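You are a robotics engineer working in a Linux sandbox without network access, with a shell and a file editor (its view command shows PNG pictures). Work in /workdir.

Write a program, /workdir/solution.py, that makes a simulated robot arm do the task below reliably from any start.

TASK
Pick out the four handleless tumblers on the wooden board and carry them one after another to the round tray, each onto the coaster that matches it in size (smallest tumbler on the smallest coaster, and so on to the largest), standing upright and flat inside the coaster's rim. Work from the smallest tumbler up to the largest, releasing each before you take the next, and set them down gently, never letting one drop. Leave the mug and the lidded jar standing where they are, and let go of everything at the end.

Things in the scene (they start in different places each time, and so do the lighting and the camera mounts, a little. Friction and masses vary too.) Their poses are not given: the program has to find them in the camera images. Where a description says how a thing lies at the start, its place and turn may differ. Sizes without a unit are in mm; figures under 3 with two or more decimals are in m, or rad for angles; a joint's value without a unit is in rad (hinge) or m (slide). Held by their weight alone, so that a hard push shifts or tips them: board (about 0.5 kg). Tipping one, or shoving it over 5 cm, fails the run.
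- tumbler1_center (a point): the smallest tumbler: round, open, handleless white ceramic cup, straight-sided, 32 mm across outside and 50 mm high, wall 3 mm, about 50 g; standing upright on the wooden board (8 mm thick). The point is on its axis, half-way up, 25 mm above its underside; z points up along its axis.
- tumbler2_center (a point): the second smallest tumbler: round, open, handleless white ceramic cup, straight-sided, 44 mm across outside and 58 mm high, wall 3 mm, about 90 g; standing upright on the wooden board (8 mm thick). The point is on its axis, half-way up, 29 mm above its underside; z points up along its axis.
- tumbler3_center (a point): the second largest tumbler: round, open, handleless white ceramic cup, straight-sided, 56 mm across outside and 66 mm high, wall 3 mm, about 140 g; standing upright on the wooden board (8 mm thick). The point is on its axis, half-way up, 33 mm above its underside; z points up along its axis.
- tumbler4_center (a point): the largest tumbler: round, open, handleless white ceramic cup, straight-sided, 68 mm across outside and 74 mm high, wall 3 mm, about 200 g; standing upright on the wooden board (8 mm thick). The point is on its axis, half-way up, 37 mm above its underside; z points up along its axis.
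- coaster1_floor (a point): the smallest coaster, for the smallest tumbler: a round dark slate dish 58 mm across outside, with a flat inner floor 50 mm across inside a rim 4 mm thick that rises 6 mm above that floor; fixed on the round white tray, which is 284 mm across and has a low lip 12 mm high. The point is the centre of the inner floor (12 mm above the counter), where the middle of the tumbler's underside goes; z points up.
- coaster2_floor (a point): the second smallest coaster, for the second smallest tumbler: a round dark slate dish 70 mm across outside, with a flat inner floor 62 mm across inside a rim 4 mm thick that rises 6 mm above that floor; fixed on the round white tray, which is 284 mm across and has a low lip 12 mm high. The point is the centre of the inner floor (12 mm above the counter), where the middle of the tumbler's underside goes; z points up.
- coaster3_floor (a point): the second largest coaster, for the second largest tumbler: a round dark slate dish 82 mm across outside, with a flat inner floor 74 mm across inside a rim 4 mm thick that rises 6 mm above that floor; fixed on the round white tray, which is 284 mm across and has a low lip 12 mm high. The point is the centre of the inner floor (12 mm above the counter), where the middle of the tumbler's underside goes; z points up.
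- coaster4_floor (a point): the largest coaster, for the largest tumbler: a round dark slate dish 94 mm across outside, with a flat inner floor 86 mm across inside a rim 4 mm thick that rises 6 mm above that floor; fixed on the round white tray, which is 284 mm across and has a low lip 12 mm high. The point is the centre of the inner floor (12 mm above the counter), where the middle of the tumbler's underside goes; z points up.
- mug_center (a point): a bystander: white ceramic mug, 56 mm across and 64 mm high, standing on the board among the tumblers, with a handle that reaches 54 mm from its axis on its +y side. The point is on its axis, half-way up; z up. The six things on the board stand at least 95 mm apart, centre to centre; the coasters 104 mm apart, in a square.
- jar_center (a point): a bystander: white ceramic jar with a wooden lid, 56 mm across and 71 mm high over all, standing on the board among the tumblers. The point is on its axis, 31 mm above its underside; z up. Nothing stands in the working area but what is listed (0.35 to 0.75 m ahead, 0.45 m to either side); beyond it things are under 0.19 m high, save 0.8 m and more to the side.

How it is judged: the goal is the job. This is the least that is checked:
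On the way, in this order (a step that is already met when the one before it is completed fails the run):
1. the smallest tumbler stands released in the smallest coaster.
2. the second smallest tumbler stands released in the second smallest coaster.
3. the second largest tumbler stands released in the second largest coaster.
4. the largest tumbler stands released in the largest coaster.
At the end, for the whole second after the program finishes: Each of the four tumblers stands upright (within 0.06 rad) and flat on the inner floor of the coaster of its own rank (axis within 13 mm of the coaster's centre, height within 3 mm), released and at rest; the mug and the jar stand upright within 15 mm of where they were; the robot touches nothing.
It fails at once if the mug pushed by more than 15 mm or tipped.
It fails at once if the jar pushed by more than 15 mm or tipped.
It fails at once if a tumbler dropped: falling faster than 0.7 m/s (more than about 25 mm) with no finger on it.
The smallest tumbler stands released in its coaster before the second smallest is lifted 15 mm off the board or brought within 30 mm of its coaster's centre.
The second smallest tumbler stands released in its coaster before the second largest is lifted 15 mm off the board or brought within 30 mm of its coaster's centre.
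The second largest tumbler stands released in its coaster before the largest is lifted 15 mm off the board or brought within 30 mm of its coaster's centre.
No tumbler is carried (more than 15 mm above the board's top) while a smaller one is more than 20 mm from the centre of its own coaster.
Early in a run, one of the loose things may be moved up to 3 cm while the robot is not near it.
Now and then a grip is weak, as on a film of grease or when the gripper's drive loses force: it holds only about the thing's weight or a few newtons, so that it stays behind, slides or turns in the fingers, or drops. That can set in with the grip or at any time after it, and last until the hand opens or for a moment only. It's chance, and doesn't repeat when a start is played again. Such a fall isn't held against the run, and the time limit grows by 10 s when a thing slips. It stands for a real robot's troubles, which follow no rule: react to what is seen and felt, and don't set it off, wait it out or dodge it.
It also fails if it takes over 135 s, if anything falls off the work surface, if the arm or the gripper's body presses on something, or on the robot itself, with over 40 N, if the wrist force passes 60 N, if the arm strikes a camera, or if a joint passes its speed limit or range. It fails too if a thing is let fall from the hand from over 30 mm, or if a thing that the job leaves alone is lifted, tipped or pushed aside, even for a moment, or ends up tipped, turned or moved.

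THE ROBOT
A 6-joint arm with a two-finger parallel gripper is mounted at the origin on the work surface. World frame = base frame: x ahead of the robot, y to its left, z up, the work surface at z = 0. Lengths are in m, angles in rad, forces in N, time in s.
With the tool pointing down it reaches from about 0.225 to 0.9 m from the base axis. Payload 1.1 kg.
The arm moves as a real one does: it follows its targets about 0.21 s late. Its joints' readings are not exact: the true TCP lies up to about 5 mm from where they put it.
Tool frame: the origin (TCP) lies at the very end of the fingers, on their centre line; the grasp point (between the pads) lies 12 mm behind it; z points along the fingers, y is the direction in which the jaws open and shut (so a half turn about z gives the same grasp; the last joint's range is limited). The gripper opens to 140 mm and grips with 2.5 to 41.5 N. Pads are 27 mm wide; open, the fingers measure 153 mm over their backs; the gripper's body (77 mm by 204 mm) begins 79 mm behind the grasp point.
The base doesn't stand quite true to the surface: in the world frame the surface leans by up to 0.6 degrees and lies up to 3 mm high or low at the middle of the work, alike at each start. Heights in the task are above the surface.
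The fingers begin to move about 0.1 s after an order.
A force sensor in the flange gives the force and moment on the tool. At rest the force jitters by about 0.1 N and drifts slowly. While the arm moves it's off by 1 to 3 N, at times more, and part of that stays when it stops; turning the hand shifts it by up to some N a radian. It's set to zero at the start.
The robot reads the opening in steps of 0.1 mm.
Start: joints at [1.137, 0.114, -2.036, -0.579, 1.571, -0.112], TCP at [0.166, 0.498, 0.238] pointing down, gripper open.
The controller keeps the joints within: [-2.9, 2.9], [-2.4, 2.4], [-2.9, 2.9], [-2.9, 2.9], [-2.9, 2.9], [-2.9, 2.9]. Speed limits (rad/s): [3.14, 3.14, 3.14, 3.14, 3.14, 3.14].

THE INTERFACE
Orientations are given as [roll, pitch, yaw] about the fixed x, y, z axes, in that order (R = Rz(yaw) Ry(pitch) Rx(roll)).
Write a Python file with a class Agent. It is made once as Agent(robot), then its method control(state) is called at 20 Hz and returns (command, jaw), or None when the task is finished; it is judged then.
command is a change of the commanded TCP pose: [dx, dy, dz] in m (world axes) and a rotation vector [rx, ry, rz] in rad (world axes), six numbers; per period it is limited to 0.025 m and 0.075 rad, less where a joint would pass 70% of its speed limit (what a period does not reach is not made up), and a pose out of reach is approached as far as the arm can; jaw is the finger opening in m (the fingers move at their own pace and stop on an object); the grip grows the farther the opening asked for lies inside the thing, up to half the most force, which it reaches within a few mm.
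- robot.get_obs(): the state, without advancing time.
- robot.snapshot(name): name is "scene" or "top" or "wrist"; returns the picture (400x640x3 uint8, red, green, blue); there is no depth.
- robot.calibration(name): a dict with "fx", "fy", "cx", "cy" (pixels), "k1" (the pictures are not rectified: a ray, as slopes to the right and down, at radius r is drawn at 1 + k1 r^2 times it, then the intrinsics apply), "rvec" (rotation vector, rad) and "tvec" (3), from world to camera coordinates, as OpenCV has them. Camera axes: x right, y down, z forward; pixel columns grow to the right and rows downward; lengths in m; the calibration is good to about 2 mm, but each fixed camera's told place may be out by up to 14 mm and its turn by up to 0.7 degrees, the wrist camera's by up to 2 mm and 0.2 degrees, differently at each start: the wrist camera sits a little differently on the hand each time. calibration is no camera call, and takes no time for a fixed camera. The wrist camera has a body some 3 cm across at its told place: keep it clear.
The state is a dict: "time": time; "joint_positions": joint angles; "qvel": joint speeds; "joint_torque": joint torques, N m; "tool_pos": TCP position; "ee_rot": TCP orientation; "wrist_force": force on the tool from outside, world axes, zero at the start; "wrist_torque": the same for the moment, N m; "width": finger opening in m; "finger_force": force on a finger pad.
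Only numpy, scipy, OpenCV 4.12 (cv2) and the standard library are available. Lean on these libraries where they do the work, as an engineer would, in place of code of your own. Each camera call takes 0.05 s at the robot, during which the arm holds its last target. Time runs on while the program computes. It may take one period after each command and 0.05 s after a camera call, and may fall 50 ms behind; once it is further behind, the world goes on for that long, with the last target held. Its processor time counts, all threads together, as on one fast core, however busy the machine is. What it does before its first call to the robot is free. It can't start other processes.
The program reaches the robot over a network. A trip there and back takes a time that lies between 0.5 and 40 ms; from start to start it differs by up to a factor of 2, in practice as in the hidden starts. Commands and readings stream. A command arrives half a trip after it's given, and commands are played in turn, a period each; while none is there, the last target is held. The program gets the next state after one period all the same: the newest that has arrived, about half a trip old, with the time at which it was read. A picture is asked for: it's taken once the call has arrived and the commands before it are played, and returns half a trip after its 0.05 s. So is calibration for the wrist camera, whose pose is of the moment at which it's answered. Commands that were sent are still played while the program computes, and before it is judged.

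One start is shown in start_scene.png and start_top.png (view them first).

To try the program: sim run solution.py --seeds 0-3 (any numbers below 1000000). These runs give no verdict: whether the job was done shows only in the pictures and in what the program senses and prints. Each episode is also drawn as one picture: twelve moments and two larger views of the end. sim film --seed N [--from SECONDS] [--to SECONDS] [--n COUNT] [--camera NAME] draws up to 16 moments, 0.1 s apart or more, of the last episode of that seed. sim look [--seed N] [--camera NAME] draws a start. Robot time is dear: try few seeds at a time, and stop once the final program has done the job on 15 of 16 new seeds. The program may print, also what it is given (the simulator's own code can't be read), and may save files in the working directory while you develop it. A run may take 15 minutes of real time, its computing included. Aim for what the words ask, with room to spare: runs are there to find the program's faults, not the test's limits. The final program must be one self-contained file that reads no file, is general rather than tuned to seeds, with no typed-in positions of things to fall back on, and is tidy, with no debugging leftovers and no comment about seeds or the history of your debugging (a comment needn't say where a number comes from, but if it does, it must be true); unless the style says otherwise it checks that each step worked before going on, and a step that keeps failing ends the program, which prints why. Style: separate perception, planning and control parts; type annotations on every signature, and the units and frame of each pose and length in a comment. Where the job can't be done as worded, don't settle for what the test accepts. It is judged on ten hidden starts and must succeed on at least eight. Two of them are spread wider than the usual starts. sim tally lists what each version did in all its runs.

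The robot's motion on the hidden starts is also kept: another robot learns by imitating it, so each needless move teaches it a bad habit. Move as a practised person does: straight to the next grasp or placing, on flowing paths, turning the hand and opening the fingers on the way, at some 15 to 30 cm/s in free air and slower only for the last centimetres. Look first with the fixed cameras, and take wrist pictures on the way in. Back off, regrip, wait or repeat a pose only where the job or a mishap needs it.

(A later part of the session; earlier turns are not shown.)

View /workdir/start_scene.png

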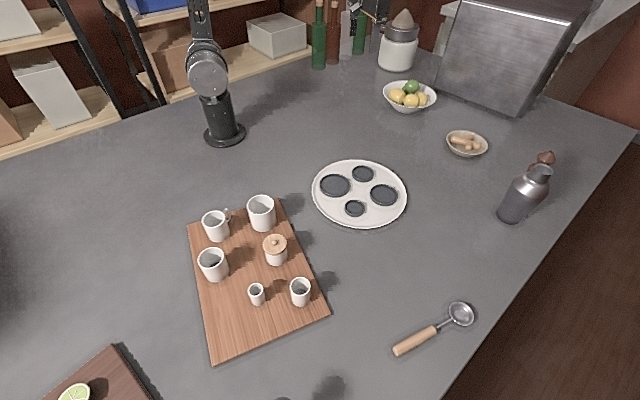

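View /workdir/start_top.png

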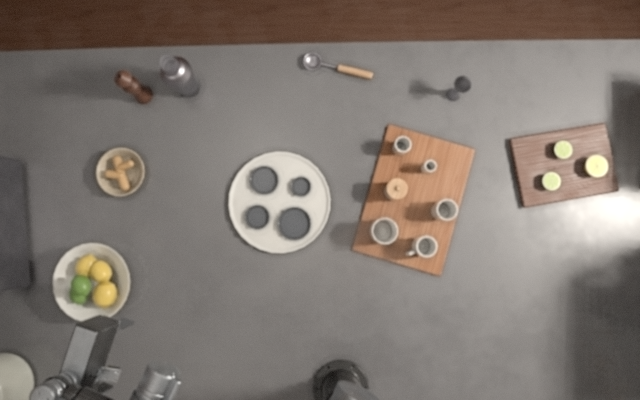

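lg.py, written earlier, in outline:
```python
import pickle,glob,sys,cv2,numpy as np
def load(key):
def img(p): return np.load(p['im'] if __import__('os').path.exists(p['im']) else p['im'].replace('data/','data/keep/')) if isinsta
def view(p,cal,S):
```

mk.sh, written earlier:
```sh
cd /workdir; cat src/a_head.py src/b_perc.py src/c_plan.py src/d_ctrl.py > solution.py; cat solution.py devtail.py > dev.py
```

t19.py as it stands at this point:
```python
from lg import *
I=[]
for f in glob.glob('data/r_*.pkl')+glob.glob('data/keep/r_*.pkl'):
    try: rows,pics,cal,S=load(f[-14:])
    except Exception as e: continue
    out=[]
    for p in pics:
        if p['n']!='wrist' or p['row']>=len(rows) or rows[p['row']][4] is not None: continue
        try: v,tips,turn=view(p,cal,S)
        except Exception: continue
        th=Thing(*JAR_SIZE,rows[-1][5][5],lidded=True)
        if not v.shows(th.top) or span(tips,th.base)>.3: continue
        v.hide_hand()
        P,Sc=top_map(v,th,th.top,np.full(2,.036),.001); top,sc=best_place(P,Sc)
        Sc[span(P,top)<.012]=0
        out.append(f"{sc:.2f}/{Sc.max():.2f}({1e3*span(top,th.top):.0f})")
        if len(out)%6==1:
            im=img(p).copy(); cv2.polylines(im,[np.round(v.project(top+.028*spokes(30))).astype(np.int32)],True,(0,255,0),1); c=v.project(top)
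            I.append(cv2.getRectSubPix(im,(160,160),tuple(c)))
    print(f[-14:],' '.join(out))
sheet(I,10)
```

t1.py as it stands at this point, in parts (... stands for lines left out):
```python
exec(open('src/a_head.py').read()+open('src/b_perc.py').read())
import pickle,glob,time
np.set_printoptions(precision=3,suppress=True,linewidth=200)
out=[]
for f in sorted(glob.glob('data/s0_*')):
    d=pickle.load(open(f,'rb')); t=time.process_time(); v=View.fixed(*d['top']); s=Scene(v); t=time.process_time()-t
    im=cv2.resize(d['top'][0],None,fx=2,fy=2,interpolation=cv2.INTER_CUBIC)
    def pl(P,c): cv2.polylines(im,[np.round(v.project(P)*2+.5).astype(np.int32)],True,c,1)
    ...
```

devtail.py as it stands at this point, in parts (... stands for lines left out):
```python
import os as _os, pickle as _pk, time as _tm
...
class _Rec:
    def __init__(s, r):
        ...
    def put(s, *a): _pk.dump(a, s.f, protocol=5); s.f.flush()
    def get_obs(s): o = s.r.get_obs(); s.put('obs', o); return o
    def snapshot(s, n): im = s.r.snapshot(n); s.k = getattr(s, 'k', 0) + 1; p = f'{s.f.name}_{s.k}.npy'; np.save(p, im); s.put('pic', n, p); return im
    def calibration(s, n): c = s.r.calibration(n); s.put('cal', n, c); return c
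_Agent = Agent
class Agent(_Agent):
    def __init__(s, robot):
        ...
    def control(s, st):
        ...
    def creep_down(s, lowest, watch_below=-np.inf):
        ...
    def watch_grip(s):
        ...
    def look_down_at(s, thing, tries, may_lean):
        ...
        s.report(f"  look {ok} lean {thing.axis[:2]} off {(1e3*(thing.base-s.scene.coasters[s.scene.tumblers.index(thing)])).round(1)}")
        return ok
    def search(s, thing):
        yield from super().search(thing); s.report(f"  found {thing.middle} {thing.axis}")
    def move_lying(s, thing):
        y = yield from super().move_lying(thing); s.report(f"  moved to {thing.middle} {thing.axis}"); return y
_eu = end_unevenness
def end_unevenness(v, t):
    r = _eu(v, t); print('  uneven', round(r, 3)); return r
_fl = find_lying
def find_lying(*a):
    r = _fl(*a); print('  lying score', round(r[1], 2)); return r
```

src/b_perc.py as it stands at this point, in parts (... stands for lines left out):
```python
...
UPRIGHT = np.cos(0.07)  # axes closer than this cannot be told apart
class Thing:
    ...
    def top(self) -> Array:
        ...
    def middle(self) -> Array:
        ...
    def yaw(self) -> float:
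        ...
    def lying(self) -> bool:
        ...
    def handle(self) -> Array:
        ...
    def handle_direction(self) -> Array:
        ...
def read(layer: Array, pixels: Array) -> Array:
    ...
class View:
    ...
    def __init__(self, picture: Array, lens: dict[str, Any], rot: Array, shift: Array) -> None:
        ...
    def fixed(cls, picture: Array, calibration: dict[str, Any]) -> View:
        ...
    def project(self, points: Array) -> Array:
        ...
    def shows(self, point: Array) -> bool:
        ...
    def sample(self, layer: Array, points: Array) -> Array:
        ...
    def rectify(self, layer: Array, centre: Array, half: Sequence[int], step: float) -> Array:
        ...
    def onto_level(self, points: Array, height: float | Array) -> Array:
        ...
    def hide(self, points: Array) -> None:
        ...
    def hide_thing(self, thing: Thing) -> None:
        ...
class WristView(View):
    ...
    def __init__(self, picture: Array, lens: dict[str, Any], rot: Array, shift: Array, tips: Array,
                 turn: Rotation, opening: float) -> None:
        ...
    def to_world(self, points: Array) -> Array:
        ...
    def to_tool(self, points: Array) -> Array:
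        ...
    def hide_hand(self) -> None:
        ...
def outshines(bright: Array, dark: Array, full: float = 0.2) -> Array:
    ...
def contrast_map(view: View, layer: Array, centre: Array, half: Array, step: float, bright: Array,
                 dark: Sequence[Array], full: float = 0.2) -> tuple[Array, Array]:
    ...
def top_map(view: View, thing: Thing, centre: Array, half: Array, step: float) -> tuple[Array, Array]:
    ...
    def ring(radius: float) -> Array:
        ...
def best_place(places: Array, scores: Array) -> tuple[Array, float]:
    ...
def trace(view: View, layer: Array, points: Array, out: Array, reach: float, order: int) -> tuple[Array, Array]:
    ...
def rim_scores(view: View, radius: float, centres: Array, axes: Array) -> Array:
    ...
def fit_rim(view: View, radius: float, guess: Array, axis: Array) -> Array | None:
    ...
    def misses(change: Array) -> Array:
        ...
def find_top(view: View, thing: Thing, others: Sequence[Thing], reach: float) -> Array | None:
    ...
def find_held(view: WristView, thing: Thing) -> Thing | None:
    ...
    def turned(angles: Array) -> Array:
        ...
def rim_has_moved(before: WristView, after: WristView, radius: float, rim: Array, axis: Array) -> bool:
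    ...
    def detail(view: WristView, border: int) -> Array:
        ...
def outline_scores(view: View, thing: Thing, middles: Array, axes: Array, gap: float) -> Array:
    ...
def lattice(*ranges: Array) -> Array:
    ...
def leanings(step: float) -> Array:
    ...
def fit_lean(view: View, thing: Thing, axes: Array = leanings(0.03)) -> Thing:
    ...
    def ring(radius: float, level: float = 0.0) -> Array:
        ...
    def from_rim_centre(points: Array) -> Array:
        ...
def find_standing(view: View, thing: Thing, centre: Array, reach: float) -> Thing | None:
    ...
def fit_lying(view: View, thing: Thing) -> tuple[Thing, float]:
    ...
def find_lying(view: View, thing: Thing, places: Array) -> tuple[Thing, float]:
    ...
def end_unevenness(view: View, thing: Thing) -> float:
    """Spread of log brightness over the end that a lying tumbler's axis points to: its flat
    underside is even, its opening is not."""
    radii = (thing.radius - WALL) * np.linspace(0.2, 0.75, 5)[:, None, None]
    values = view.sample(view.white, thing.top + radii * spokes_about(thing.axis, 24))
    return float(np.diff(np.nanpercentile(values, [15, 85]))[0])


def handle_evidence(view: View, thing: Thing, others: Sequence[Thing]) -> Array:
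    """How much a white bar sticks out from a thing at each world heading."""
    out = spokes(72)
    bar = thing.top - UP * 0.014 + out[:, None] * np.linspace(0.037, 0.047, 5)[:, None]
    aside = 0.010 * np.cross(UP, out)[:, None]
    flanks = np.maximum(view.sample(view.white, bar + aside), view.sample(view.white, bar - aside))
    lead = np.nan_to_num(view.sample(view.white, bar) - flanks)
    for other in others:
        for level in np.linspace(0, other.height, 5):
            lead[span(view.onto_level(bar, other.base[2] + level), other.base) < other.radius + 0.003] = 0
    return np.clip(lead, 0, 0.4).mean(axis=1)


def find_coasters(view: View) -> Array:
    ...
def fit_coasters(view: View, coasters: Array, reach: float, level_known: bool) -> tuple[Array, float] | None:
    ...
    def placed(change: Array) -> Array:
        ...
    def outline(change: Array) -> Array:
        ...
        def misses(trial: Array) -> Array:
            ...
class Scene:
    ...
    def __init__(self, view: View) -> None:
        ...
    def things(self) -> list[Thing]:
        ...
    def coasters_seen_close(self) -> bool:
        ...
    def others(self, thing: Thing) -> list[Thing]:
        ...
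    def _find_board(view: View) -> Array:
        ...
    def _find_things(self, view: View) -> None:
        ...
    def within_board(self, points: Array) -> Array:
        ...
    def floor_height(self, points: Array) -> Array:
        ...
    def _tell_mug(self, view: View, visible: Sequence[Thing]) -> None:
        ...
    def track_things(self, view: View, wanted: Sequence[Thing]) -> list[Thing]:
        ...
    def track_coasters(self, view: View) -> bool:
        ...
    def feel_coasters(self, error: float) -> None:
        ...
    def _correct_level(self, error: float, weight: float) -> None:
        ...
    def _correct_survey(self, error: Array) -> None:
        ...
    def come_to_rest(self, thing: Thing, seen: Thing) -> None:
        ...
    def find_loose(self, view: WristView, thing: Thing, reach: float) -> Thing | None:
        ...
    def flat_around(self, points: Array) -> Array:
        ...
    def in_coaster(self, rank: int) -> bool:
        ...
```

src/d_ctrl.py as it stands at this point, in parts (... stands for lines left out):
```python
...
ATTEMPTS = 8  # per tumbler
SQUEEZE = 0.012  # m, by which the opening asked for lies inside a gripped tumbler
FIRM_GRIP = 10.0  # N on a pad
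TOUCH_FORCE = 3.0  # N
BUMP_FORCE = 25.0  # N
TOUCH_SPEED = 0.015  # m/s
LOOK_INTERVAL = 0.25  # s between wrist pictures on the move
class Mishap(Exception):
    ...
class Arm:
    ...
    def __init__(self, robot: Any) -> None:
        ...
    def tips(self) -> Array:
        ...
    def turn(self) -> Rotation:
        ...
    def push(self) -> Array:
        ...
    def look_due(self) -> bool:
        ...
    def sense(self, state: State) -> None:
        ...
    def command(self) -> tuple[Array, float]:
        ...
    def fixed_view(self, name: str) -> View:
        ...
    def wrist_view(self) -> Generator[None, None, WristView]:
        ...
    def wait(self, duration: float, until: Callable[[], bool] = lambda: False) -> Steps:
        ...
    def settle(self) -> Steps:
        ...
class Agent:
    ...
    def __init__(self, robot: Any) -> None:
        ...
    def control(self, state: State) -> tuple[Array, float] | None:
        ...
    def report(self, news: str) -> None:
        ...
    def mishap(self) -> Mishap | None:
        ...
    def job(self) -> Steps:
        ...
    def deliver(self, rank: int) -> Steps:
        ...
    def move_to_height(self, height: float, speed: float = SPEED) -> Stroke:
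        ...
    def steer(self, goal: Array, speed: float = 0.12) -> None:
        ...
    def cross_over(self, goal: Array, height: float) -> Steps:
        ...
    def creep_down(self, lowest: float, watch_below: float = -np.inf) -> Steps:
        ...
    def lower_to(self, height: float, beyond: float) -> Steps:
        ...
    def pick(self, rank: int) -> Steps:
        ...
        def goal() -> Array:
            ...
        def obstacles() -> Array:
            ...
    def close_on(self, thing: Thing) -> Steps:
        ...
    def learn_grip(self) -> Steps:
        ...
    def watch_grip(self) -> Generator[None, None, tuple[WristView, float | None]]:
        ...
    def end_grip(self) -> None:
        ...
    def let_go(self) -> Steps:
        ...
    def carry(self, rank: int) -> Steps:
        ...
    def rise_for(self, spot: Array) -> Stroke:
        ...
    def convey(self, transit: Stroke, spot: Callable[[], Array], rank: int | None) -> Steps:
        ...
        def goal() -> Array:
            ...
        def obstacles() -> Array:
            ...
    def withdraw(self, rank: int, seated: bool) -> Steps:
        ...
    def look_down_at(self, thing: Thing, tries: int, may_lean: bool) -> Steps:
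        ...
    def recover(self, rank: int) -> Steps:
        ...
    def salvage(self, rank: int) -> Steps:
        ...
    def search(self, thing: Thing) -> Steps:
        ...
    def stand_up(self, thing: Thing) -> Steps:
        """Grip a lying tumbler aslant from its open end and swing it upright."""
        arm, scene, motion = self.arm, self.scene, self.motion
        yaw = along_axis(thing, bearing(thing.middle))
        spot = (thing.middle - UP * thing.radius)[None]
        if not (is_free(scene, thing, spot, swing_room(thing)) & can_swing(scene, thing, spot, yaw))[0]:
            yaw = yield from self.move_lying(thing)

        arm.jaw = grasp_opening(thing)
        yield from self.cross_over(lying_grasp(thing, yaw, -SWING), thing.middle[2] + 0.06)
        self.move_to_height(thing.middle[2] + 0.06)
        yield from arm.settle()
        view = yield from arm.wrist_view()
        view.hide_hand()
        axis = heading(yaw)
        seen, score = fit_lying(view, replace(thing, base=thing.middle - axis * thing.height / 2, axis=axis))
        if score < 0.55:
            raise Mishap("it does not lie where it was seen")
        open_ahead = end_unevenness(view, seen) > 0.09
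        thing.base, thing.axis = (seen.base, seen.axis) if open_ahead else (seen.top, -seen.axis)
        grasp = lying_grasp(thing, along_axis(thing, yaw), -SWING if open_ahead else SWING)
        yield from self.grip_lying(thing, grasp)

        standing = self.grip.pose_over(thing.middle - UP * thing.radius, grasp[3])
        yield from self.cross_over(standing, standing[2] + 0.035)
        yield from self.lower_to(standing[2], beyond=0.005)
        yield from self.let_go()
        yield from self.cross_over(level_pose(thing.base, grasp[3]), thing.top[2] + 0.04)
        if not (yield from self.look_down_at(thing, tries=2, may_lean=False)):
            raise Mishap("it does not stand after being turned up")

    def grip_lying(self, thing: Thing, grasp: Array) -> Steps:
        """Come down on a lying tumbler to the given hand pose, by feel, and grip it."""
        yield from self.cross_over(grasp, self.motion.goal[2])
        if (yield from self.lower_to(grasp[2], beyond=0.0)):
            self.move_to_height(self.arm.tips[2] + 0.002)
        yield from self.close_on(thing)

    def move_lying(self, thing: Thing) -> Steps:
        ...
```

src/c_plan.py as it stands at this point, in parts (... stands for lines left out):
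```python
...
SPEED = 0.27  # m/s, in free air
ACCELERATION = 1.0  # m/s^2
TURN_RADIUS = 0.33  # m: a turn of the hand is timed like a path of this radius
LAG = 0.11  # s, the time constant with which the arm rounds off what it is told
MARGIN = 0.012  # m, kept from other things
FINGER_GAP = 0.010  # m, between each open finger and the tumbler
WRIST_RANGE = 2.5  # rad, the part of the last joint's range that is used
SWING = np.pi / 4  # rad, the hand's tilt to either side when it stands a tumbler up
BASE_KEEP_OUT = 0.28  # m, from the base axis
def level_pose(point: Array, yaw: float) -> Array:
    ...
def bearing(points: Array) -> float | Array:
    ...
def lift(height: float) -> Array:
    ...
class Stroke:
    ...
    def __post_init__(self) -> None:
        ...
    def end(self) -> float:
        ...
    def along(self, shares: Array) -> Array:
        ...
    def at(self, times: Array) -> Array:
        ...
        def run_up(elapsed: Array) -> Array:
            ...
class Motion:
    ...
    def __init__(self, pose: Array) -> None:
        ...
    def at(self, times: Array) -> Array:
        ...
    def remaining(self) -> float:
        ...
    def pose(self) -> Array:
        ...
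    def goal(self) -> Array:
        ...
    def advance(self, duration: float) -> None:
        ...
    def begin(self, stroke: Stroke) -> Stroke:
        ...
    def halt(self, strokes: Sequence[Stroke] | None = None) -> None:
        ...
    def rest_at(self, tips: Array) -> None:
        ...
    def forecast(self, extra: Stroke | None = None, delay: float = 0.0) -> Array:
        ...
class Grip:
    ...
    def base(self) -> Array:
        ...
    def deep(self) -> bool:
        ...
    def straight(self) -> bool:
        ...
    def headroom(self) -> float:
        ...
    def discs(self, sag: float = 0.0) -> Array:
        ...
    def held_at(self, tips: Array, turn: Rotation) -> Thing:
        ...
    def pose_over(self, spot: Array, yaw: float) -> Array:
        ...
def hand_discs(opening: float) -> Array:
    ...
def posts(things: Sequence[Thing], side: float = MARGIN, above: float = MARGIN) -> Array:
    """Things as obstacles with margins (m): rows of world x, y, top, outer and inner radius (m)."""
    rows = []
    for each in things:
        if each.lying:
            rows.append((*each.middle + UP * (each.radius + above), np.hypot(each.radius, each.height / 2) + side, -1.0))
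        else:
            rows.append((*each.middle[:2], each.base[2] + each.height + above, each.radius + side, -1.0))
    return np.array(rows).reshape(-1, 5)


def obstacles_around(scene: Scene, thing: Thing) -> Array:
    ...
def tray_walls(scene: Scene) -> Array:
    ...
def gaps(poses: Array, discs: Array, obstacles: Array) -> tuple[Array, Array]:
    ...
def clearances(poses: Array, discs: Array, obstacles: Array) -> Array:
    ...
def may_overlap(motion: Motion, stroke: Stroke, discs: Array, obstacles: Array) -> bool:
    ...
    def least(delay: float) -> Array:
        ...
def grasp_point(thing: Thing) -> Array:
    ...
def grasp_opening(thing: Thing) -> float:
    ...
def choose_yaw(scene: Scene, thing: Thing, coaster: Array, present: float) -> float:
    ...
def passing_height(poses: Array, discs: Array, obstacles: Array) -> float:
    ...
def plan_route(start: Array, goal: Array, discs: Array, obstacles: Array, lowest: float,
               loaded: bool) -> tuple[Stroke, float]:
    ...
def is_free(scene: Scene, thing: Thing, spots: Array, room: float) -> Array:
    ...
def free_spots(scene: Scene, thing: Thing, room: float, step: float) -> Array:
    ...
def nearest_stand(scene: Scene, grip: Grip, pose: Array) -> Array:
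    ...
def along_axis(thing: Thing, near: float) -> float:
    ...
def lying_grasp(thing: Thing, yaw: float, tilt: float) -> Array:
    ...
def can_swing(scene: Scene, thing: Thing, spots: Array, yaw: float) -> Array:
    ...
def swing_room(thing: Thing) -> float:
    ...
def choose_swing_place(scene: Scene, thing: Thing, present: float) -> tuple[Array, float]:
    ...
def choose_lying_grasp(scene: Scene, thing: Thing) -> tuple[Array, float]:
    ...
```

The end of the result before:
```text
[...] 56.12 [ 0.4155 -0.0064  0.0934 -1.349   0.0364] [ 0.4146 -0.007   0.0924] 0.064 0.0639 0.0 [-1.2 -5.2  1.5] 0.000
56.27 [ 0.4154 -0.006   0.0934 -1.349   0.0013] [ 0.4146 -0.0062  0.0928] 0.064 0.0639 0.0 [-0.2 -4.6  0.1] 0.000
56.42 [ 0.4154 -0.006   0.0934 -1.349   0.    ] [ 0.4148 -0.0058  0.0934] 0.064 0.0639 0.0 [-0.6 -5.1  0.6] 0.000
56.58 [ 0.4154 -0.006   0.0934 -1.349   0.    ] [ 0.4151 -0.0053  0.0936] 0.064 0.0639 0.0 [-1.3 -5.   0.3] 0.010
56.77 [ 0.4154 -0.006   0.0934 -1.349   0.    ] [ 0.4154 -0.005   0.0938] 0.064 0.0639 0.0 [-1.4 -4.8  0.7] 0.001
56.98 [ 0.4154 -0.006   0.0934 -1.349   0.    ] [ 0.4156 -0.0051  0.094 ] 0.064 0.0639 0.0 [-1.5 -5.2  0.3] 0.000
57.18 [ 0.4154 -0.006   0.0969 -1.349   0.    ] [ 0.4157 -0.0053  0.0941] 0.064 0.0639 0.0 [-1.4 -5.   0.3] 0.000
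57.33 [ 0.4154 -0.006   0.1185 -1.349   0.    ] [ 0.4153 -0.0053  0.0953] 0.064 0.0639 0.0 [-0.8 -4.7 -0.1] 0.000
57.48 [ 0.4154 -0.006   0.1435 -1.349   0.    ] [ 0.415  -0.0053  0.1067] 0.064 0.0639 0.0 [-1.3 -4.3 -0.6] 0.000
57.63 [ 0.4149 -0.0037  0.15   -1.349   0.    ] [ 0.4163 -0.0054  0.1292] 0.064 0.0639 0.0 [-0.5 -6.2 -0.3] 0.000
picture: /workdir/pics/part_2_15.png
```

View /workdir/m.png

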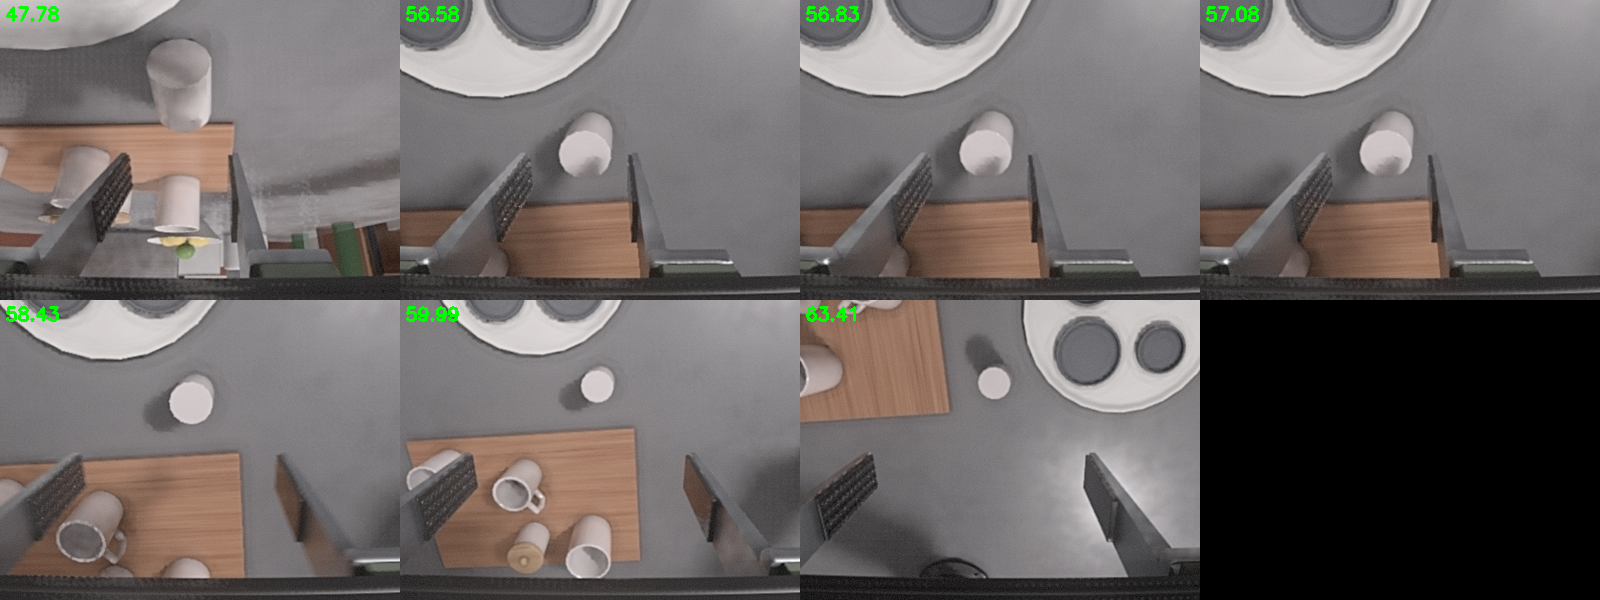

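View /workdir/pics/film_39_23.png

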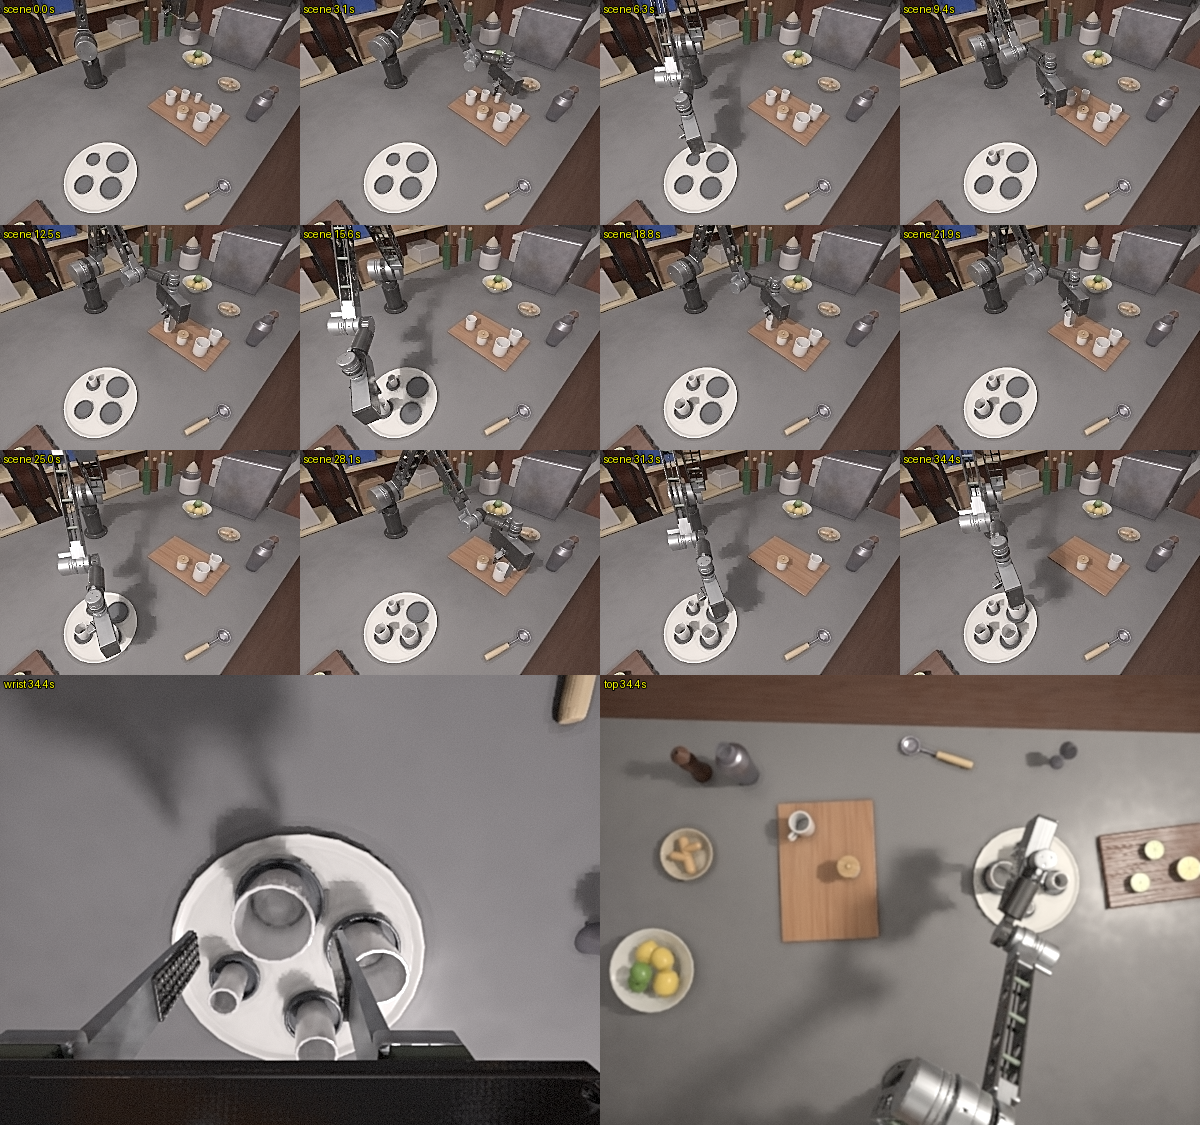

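```bash
cd /workdir && mv data/r_1799227356855918537* data/keep/ && cat > t20.py <<'E'
from lg import *
I=[];out=[]
for f in glob.glob('data/keep/r_*.pkl'):
    rows,pics,cal,S=load(f[-14:])
    for p in pics:
        if p['n']!='wrist' or p['row']>=len(rows): continue
        r=rows[p['row']]
        if abs(r[1][4])<.5: continue
        v,tips,turn=view(p,cal,S); v.hide_hand()
        best=None
        for rad,h in TUMBLER_SIZES:
            if abs(r[2]-2*(rad+FINGER_GAP))>.001: continue
            ax=heading(r[1][3]); mid=tips-.06*UP
            for dx in np.linspace(-.02,.02,5):
                t=Thing(rad,h,mid+ax*(dx-h/2),axis=ax); t,sc=fit_lying(v,t)
                if best is None or sc>best[1]: best=t,sc
        if best is None: continue
        t,sc=best; o=spokes_about(t.axis,48)
        g=lambda rr: v.sample(v.white,(t.top+o*rr)[None])[0]
        prof=np.array([g(t.radius-WALL+d) for d in np.arange(-.004,.0016,.0005)])
        edge=np.abs(prof[4:]-prof[:-4]).max(0)
        print(f[-14:],p['t'],round(sc,2),'uneven',round(end_unevenness(v,t),2),'rim',rim_scores(v,t.radius,t.top[None],t.axis[None]),'edge',np.nanpercentile(edge,[25,50,60,75]),'c-i',np.nanpercentile(np.abs(g(t.radius-.0015)-g(t.radius-.0055)),[25,50,60,75]))
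        im=img(p).copy(); c=v.project(t.top); a=cv2.resize(cv2.getRectSubPix(im,(120,120),tuple(c)),None,fx=3,fy=3,interpolation=cv2.INTER_CUBIC)
        for q in (v.project(t.top+o[::2]*t.radius)-c+60)*3: cv2.circle(a,tuple(q.astype(int)),1,(0,255,0))
        I.append(a)
sheet(I,4)
E
python3 t20.py
```

View /workdir/m.png

```text
6855918537.pkl 17.675 0.9 uneven 0.59 rim [0.5491] edge [0.1913 0.3227 0.4066 0.4977] c-i [0.1597 0.291  0.4324 0.5542]
6855918537.pkl 47.775000000000006 0.96 uneven 0.19 rim [0.4343] edge [0.0277 0.0457 0.0555 0.0951] c-i [0.0179 0.0413 0.056  0.0853]
```

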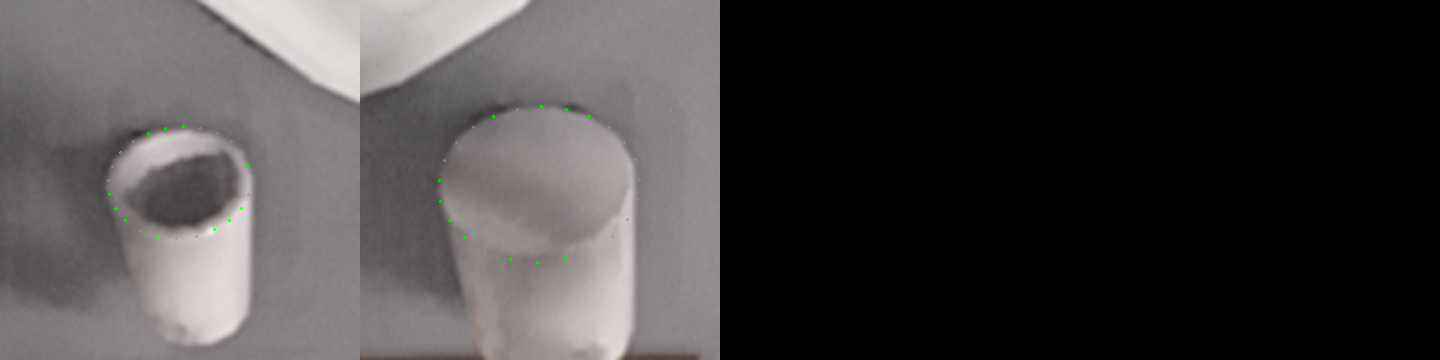

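```bash
cd /workdir && cat > ends.py <<'E'


import random as _rnd
_L = Agent
class Agent(_L):
    def mishap(s): return None
    def job(s):
        arm, m = s.arm, s.motion
        s.scene = sc = Scene(arm.fixed_view("top"))
        rank = int(sc.coasters[0, 0] * 1e4) % 3
        for r in range(rank): yield from s.deliver(r)
        yield from s.pick(rank); th = sc.tumblers[rank]
        spots = free_spots(sc, th, 0.03, 0.01); spots = spots[(sc.within_board(spots) < 0) & (np.abs(spots[:, 0] - .55) < .06) & (np.abs(spots[:,1])<.3)]
        spot = spots[np.argmax(sc.flat_around(spots))]
        b = bearing(spot); yaw = b + np.pi / 2
        pose = np.append(spot, [yaw, 0.8]); pose[:3] -= orientation(pose).apply(s.grip.base); pose[2] += th.radius * .75 + .006
        yield from s.cross_over(pose, 0.16); s.move_to_height(pose[2], .1); yield from arm.settle()
        yield from s.let_go(); yield from arm.wait(.8); s.move_to_height(.15); yield from arm.settle()
        yield from s.search(th)
        if not th.lying: return
        for turn in (0, .5, -1.0):
            if turn:
                g = lying_grasp(th, along_axis(th, m.goal[3]), 0.); arm.jaw = grasp_opening(th)
                yield from s.grip_lying(th, g); g[3] += turn; yield from s.cross_over(g, g[2] + .02); yield from s.lower_to(g[2], .005); yield from s.let_go()
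            ys = [y for y in th.yaw + np.pi * np.arange(-2, 3) if abs(y - b) < 2.3]
            for y in sorted(ys, key=lambda y: abs(y - m.goal[3])):
                arm.jaw = grasp_opening(th)
                yield from s.cross_over(lying_grasp(th, y, -SWING), .16)
                for h in (.11, .06):
                    s.move_to_height(th.middle[2] + h); yield from arm.settle()
                    v = yield from arm.wrist_view(); v.hide_hand(); ax = heading(y)
                    seen, score = fit_lying(v, replace(th, base=th.middle - ax * th.height / 2, axis=ax))
                    s.rec.put('end', seen.radius, seen.height, seen.base, seen.axis, score, h)
                    print(rank, round(y, 2), h, round(score, 2)); end_unevenness(v, seen)
                if score > .6: th.base, th.axis = seen.base, seen.axis
            s.move_to_height(.14); yield from arm.settle()
E
cat dev.py ends.py > devends.py; rm -f data/r_*; sim run devends.py --seeds 24-26 2>&1 | grep -v creep | tail -120
```

```text
seed 24: ran (21.22 s, 0.13 s of it while the program computed)
  peaks (forces smoothed over 0.04 s; joint_speed as a share of its limit): {'wrist_N': 9.56, 'joint_speed': 0.3}
  printed:
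    log /workdir/data/r_1799227494273164505.pkl
      8.16 s    look True lean [0. 0.] off [ 2.8  1.7 -0. ]
     19.92 s    found [0.4824 0.1068 0.0269] [0. 0. 1.]
seed 25: ran (25.96 s, 0.14 s of it while the program computed)
  peaks (forces smoothed over 0.04 s; joint_speed as a share of its limit): {'wrist_N': 8.02, 'joint_speed': 0.43}
  printed:
    log /workdir/data/r_1799227494244307944.pkl
      7.47 s    look True lean [0. 0.] off [ 1.   0.1 -0. ]
     13.80 s    look True lean [0. 0.] off [2.1 0.1 0. ]
     24.66 s    found [ 0.5942 -0.0311  0.0299] [0. 0. 1.]
seed 26: ran (32.82 s, 0.11 s of it while the program computed)
  peaks (forces smoothed over 0.04 s; joint_speed as a share of its limit): {'wrist_N': 9.75, 'joint_speed': 0.34}
  printed:
    log /workdir/data/r_1799227494270037533.pkl
      3.38 s    slip 3.2 rim [ -0.6255  -1.1341 -23.6873] axis [-0. -0. -1.]
      3.38 s  tumbler 1: it does not come along
      3.48 s    slip 10.6 rim [ -1.3932  -1.4932 -13.0672] axis [ 0. -0. -1.]
      4.53 s    slip -5.6 rim [ -1.565   -1.2053 -18.637 ] axis [ 0. -0. -1.]
      4.92 s    look True lean [0. 0.] off [ 50.3 555.7 -10.4]
      9.79 s    look True lean [0. 0.] off [ 2.1 -0.6  0. ]
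     13.50 s    slip 2.3 rim [ -1.4741  -0.9683 -35.5827] axis [-0.  0. -1.]
     13.50 s  tumbler 2: it does not come along
     13.60 s    slip 10.5 rim [ -1.6027  -1.097  -25.1133] axis [-0.  0. -1.]
     14.65 s    slip -6.8 rim [ -1.8038  -0.9789 -31.909 ] axis [-0.  0. -1.]
     15.05 s    look True lean [0. 0.] off [ 76.9 583.2  -9. ]
     19.77 s    look True lean [0. 0.] off [ 2.3 -0.1 -0. ]
     31.52 s    found [0.5903 0.063  0.0254] [0. 0. 1.]
seed 24 drawn, picture: /workdir/pics/film_43_24.png
seed 25 drawn, picture: /workdir/pics/film_43_25.png
seed 26 drawn, picture: /workdir/pics/film_43_26.png
3 run
```

```bash
cd /workdir && sed -i 's/\[yaw, 0.8\]/[yaw, 1.15]/; s/th.radius \* .75 + .006/th.radius * .92 + .006/; s/rank = int(sc.coasters\[0, 0\] \* 1e4) % 3/rank = int(sc.coasters[0, 0] * 1e4) % 2 + 1/' ends.py && cat dev.py ends.py > devends.py; rm -f data/r_*; sim run devends.py --seeds 24-26 2>&1 | grep -v creep | paste -sd' ' | sed 's/seed/\nseed/g; s/  */ /g'
```

```text

seed 24: ran (69.37 s, 0.38 s of it while the program computed) peaks (forces smoothed over 0.04 s; joint_speed as a share of its limit): {'wrist_N': 10.98, 'joint_speed': 0.44} printed: log /workdir/data/r_1799227561936577972.pkl 8.80 s look True lean [0. 0.] off [3.5 3.8 0. ] lying score 0.95 lying score 0.95 21.53 s found [0.5017 0.0426 0.0199] [-0.1637 0.9865 0. ] 1 1.74 0.11 0.83 uneven 0.095 1 1.74 0.06 0.8 uneven 0.1 1 -1.41 0.11 0.91 uneven 0.073 1 -1.41 0.06 0.91 uneven 0.074 1 -0.89 0.11 0.94 uneven 0.103 1 -0.89 0.06 0.91 uneven 0.285 1 2.26 0.11 0.85 uneven 0.074 1 2.26 0.06 0.84 uneven 0.06 1 1.22 0.11 0.87 uneven 0.097 1 1.22 0.06 0.83 uneven 0.107 1 -1.93 0.11 0.97 uneven 0.265 1 -1.93 0.06 0.91 uneven 0.521 
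seed 25: ran (68.63 s, 0.56 s of it while the program computed) peaks (forces smoothed over 0.04 s; joint_speed as a share of its limit): {'wrist_N': 7.86, 'joint_speed': 0.57} printed: log /workdir/data/r_1799227561929618907.pkl 7.52 s look True lean [0. 0.] off [ 1.4 -0.1 -0. ] lying score 0.92 lying score 0.91 20.02 s found [ 0.5906 -0.1081 0.0184] [0.0644 0.9979 0. ] 1 1.51 0.11 0.83 uneven 0.139 1 1.51 0.06 0.82 uneven 0.126 1 -1.64 0.11 0.95 uneven 0.24 1 -1.64 0.06 0.87 uneven 0.608 1 -1.18 0.11 0.98 uneven 0.816 1 -1.18 0.06 0.96 uneven 0.349 1 1.97 0.11 0.66 uneven 0.332 1 1.97 0.06 0.65 uneven 0.213 1 0.91 0.11 0.93 uneven 0.155 1 0.91 0.06 0.9 uneven 0.115 1 -2.24 0.11 0.8 uneven 0.087 1 -2.24 0.06 0.8 uneven 0.068 
seed 26: ran (68.44 s, 0.49 s of it while the program computed) peaks (forces smoothed over 0.04 s; joint_speed as a share of its limit): {'wrist_N': 11.58, 'joint_speed': 0.53} printed: log /workdir/data/r_1799227561932899359.pkl 7.23 s look True lean [0. 0.] off [ 2.1 -0.7 0. ] lying score 0.92 lying score 0.93 19.84 s found [ 0.601 -0.0082 0.0155] [-0.02 0.9998 0. ] 1 1.59 0.11 0.84 uneven 0.108 1 1.59 0.06 0.72 uneven 0.128 1 -1.55 0.11 0.63 uneven 0.492 1 -1.55 0.06 0.71 uneven 0.483 1 -1.05 0.11 0.69 uneven 0.51 1 -1.05 0.06 0.7 uneven 0.551 1 2.09 0.11 0.89 uneven 0.058 1 2.09 0.06 0.77 uneven 0.149 1 1.05 0.11 0.88 uneven 0.102 1 1.05 0.06 0.8 uneven 0.14 1 -2.09 0.11 0.63 uneven 0.493 1 -2.09 0.06 0.71 uneven 0.462 
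seed 24 drawn, picture: /workdir/pics/film_46_24.png 
seed 25 drawn, picture: /workdir/pics/film_46_25.png 
seed 26 drawn, picture: /workdir/pics/film_46_26.png 3 run
```

```bash
cd /workdir && cat > t21.py <<'E'
from lg import *
I=[];K=[]
for f in sorted(glob.glob('data/r_*.pkl')):
    rows,pics,cal,S=load(f[-14:]); E=[]; h=open(f,'rb'); last=None
    while True:
        try: e=pickle.load(h)
        except Exception: break
        if e[0]=='pic': last=e[2]
        if e[0]=='end': E.append((last,e))
    for name,e in E:
        p=[p for p in pics if p['im']==name][0]; v,_,_=view(p,cal,S); v.hide_hand(); t=Thing(e[1],e[2],e[3],axis=e[4])
        K.append((img(p),cal['wrist'],v.rot,v.shift,e))
        o=spokes_about(t.axis,48); c=v.project(t.top); a=cv2.resize(cv2.getRectSubPix(img(p),(130,130),tuple(c)),None,fx=2,fy=2,interpolation=cv2.INTER_CUBIC)
        for q in (v.project(t.top+o[::2]*t.radius)-c+65)*2: cv2.circle(a,tuple(q.astype(int)),1,(0,255,0))
        cv2.putText(a,f"{len(I)} {end_unevenness(v,t):.2f}",(3,15),0,.6,(255,255,0),2); I.append(a)
sheet(I,6); pickle.dump(K,open('data/ends.pk','wb'))
E
python3 t21.py
```

View /workdir/m.png

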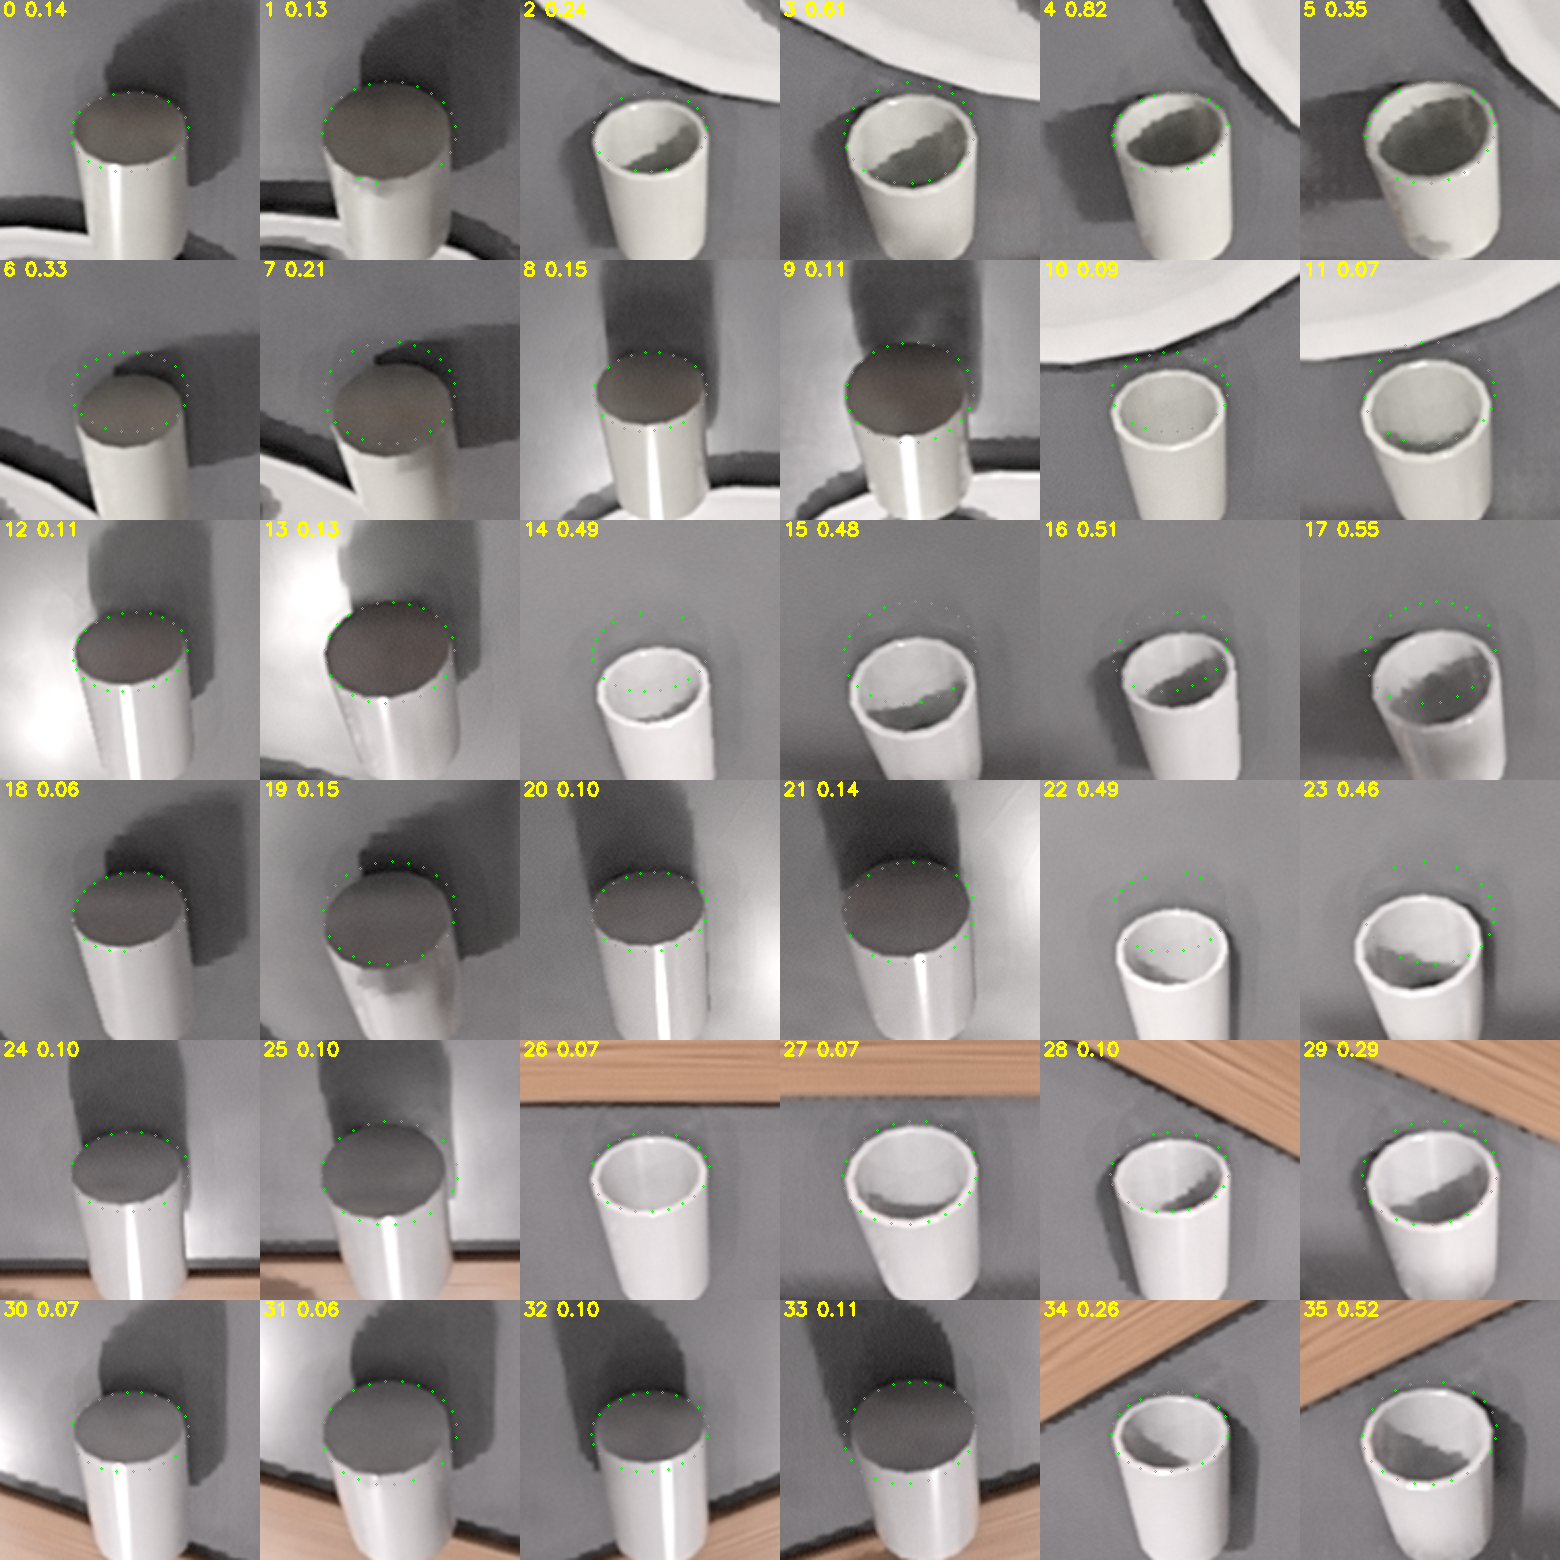

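```bash
cd /workdir && cat > t22.py <<'E'
from lg import *
import time
K=pickle.load(open('data/ends.pk','rb'))
def opening_score(view,thing):
    across=np.cross(UP,thing.axis)
    sh=lattice(np.arange(-.012,.0121,.001),np.arange(-.003,.0031,.001),np.array([-.005,0,.005]))
    c=thing.top+sh@np.array([thing.axis,across,UP]); out=spokes_about(thing.axis,24)
    i,cr,o=(view.sample(view.white,c[:,None]+out*(thing.radius-WALL/2+g)) for g in (-.0028,0,.0028))
    return np.nan_to_num(np.clip((cr-np.maximum(i,o))/.03,0,1)).mean(1).max(), np.nan_to_num(np.clip((cr-np.maximum(i,o))/.06,0,1)).mean(1).max(),np.nan_to_num(np.clip(np.minimum(np.abs(cr-i),np.abs(cr-o))/.06,0,1)).mean(1).max()
op=[2,3,4,5,10,11,14,15,16,17,22,23,26,27,28,29,34,35]
R=[]
for n,(im,c,rot,sh,e) in enumerate(K):
    R.append(opening_score(View(im,c,rot,sh),Thing(e[1],e[2],e[3],axis=e[4])))
R=np.array(R); print(R[op].T.round(2)); print(np.delete(R,op,0).T.round(2))
rows,pics,cal,S=load('6855918537')
for p in pics:
    if p['n']=='wrist' and p['row']<len(rows) and abs(rows[p['row']][1][4])>.5:
        r=rows[p['row']]; v,tips,_=view(p,cal,S); rad,h=TUMBLER_SIZES[int(r[2]>.06)]; ax=heading(r[1][3])
        t,sc=max((fit_lying(v,Thing(rad,h,tips-.06*UP+ax*(dx-h/2),axis=ax)) for dx in np.linspace(-.02,.02,5)),key=lambda x:x[1]); print(opening_score(v,t))
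E
python3 t22.py
```

```text
[[0.99 1.   0.77 0.8  1.   1.   0.43 0.58 0.87 0.84 0.33 0.65 1.   1.   0.99 0.96 1.   0.99]
 [0.92 0.9  0.63 0.66 0.96 1.   0.42 0.54 0.71 0.72 0.31 0.63 0.98 1.   0.89 0.87 0.94 0.95]
 [0.97 0.97 1.   1.   1.   1.   0.96 0.96 0.99 0.93 0.92 0.93 0.98 1.   0.95 0.95 0.96 1.  ]]
[[0.54 0.45 0.47 0.48 0.57 0.43 0.43 0.44 0.53 0.34 0.42 0.32 0.44 0.45 0.43 0.4  0.56 0.58]
 [0.46 0.36 0.39 0.35 0.44 0.31 0.34 0.33 0.4  0.29 0.28 0.27 0.36 0.35 0.35 0.3  0.44 0.43]
 [0.97 0.9  0.91 0.87 0.95 0.85 0.86 0.89 0.89 0.84 0.91 0.91 0.84 0.83 0.91 0.92 0.95 0.93]]
(np.float32(0.80456996), np.float32(0.67428726), np.float32(0.97675973))
(np.float32(0.37305513), np.float32(0.273803), np.float32(0.8489744))
```

```bash
cd /workdir && python3 - <<'E'
p='src/b_perc.py'; s=open(p).read()
a=s.index("def end_unevenness"); b=s.index("def handle_evidence")
s=s[:a]+'''def shows_opening(view: View, thing: Thing) -> bool:
    """Whether the end that a lying tumbler's axis points to shows the bright line of a rim."""
    shifts = lattice(np.linspace(-0.012, 0.012, 25), np.linspace(-0.003, 0.003, 7), np.linspace(-0.005, 0.005, 3))
    centres = (thing.top + shifts @ np.array([thing.axis, np.cross(UP, thing.axis), UP]))[:, None]
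    out = spokes_about(thing.axis, 24)
    inner, crest, outer = (view.sample(view.white, centres + out * (thing.radius - WALL / 2 + gap))
                           for gap in (-0.0028, 0.0, 0.0028))
    line = np.clip((crest - np.maximum(inner, outer)) / 0.06, 0, 1)
    return bool(np.nan_to_num(line).mean(axis=1).max() > 0.55)


def shows_standing_outline(view: View, thing: Thing) -> bool:
    """Whether a tumbler stands about where it should, whichever end is up."""
    middles = thing.middle + lattice(*[np.linspace(-0.008, 0.008, 9)] * 3)
    return bool(outline_scores(view, thing, middles, np.tile(UP, (len(middles), 1)), 0.0016).max() > 0.8)


'''+s[b:]
open(p,'w').write(s)

p='src/d_ctrl.py'; s=open(p).read()
a=s.index("        open_ahead = end_unevenness"); b=s.index("    def grip_lying")
s=s[:a]+'''        thing.base, thing.axis = seen.base, seen.axis
        for open_ahead in (True, False) if shows_opening(view, seen) else (False, True):
            if (thing.axis @ axis > 0) != open_ahead:
                thing.base, thing.axis = thing.top, -thing.axis
            grasp = lying_grasp(thing, along_axis(thing, yaw), -SWING if open_ahead else SWING)
            yield from self.grip_by_feel(thing, grasp)
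            standing = self.grip.pose_over(thing.middle - UP * thing.radius, grasp[3])
            yield from self.swing_to(standing)
            standing = motion.goal
            yield from self.cross_over(level_pose(thing.base, grasp[3]), thing.top[2] + 0.04)
            if (yield from self.look_down_at(thing, tries=2, may_lean=False)):
                return
            if not shows_standing_outline((yield from arm.wrist_view()), thing):
                break
            self.report("it stands on its head, so it is laid down again")
            yield from self.grip_by_feel(thing, standing)
            yield from self.swing_to(grasp)
            self.move_to_height(thing.middle[2] + 0.06)
        raise Mishap("it does not stand after being turned up")

    def swing_to(self, pose: Array) -> Steps:
        """Lift the gripped tumbler a little, turn it over to a hand pose, and set it down there."""
        yield from self.cross_over(pose, max(pose[2], self.motion.goal[2]) + 0.035)
        yield from self.lower_to(pose[2], beyond=0.008)
        yield from self.let_go()

'''+s[b:]
s=s.replace("grip_lying","grip_by_feel").replace('"""Come down on a lying tumbler to the given','"""Come down on a tumbler to the given')
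open(p,'w').write(s)

p='src/c_plan.py'; s=open(p).read()
s=s.replace("""            rows.append((*each.middle + UP * (each.radius + above), np.hypot(each.radius, each.height / 2) + side, -1.0))
""","""            reach = np.hypot(each.radius, each.height / 2)
            rows.append((*each.middle + UP * (each.radius + above), reach + side, -1.0))
""")
open(p,'w').write(s)

s=open('devtail.py').read()
a=s.index("_eu ="); b=s.index("_fl =")
s=s[:a]+'''_so = shows_opening
def shows_opening(v, t):
    r = _so(v, t); print('  opening', r); return r
'''+s[b:]
open('devtail.py','w').write(s)

s=open('ends.py').read()
a=s.index("        for turn in (0")
s=s[:a]+'''        yield from s.stand_up(th); s.report("stood"); yield from s.deliver(rank); s.report("delivered"); yield from arm.settle()
_so2 = shows_opening
def shows_opening(v, t): return _so2(v, t) != FLIP
FLIP = True
'''
s=s.replace("yaw = b + np.pi / 2","yaw = b + SIDE")+"SIDE = _rnd.choice([-.4, -.6])\n"
open('ends2.py','w').write(s)
E
sh mk.sh; python3 - <<'E'
from lg import *
rows,pics,cal,S=load('6855918537')
for p in pics:
    if 56<p['t']<57.5:
        v,tips,_=view(p,cal,S); t=Thing(*TUMBLER_SIZES[1],rows[p['row']][5][1])
        m=t.middle+lattice(*[np.linspace(-0.008, 0.008, 9)] * 3)
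        print([outline_scores(v,t,m+d,np.tile(UP,(len(m),1)),.0016).max().round(2) for d in ([0,0,0],[.03,0,0],[.06,0,0],[0,-.03,0])])
E
cat dev.py ends2.py > devends.py; rm -f data/r_*;  sim run devends.py --seeds 24-25
```

```text
[np.float32(0.92), np.float32(0.4), np.float32(0.58), np.float32(0.41)]
[np.float32(0.92), np.float32(0.41), np.float32(0.56), np.float32(0.4)]
[np.float32(0.92), np.float32(0.39), np.float32(0.55), np.float32(0.42)]
seed 24: stopped at 16.17 s: the arm or the gripper's body pressed on something with over 40 N (16.17 s, 0.12 s of it while the program computed)
  peaks (forces smoothed over 0.04 s; joint_speed as a share of its limit): {'wrist_N': 43.16, 'joint_speed': 0.66}
  printed:
    log /workdir/data/r_1799227681210293943.pkl
      7.58 s    creep felt=True err=-3.4 above lowest=9.9
      7.99 s    look True lean [0. 0.] off [1.7 1.  0. ]
seed 25: stopped at 17.95 s: the arm or the gripper's body pressed on something with over 40 N (arm forearm on table_c0) (17.95 s, 0.13 s of it while the program computed)
  peaks (forces smoothed over 0.04 s; joint_speed as a share of its limit): {'wrist_N': 5.8, 'joint_speed': 0.32}
  printed:
    log /workdir/data/r_1799227681210299773.pkl
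      3.65 s    slip 3.0 rim [ -0.4216  -2.0402 -24.9498] axis [-0. -0. -1.]
      3.65 s  tumbler 1: it does not come along
      3.75 s    slip 10.5 rim [ -0.5623  -2.3511 -14.439 ] axis [-0.  0. -1.]
      4.81 s    slip -5.7 rim [ -0.8511  -2.1439 -20.1311] axis [-0.  0. -1.]
      4.81 s    creep felt=False err=-4.8 above lowest=22.8
      5.21 s    look True lean [0. 0.] off [-109.4  516.4   -9.2]
      9.57 s    creep felt=True err=-1.4 above lowest=7.8
      9.97 s    look True lean [0. 0.] off [ 1.5 -0.1  0. ]
seed 24 drawn, picture: /workdir/pics/film_48_24.png
seed 25 drawn, picture: /workdir/pics/film_48_25.png
2 run
```

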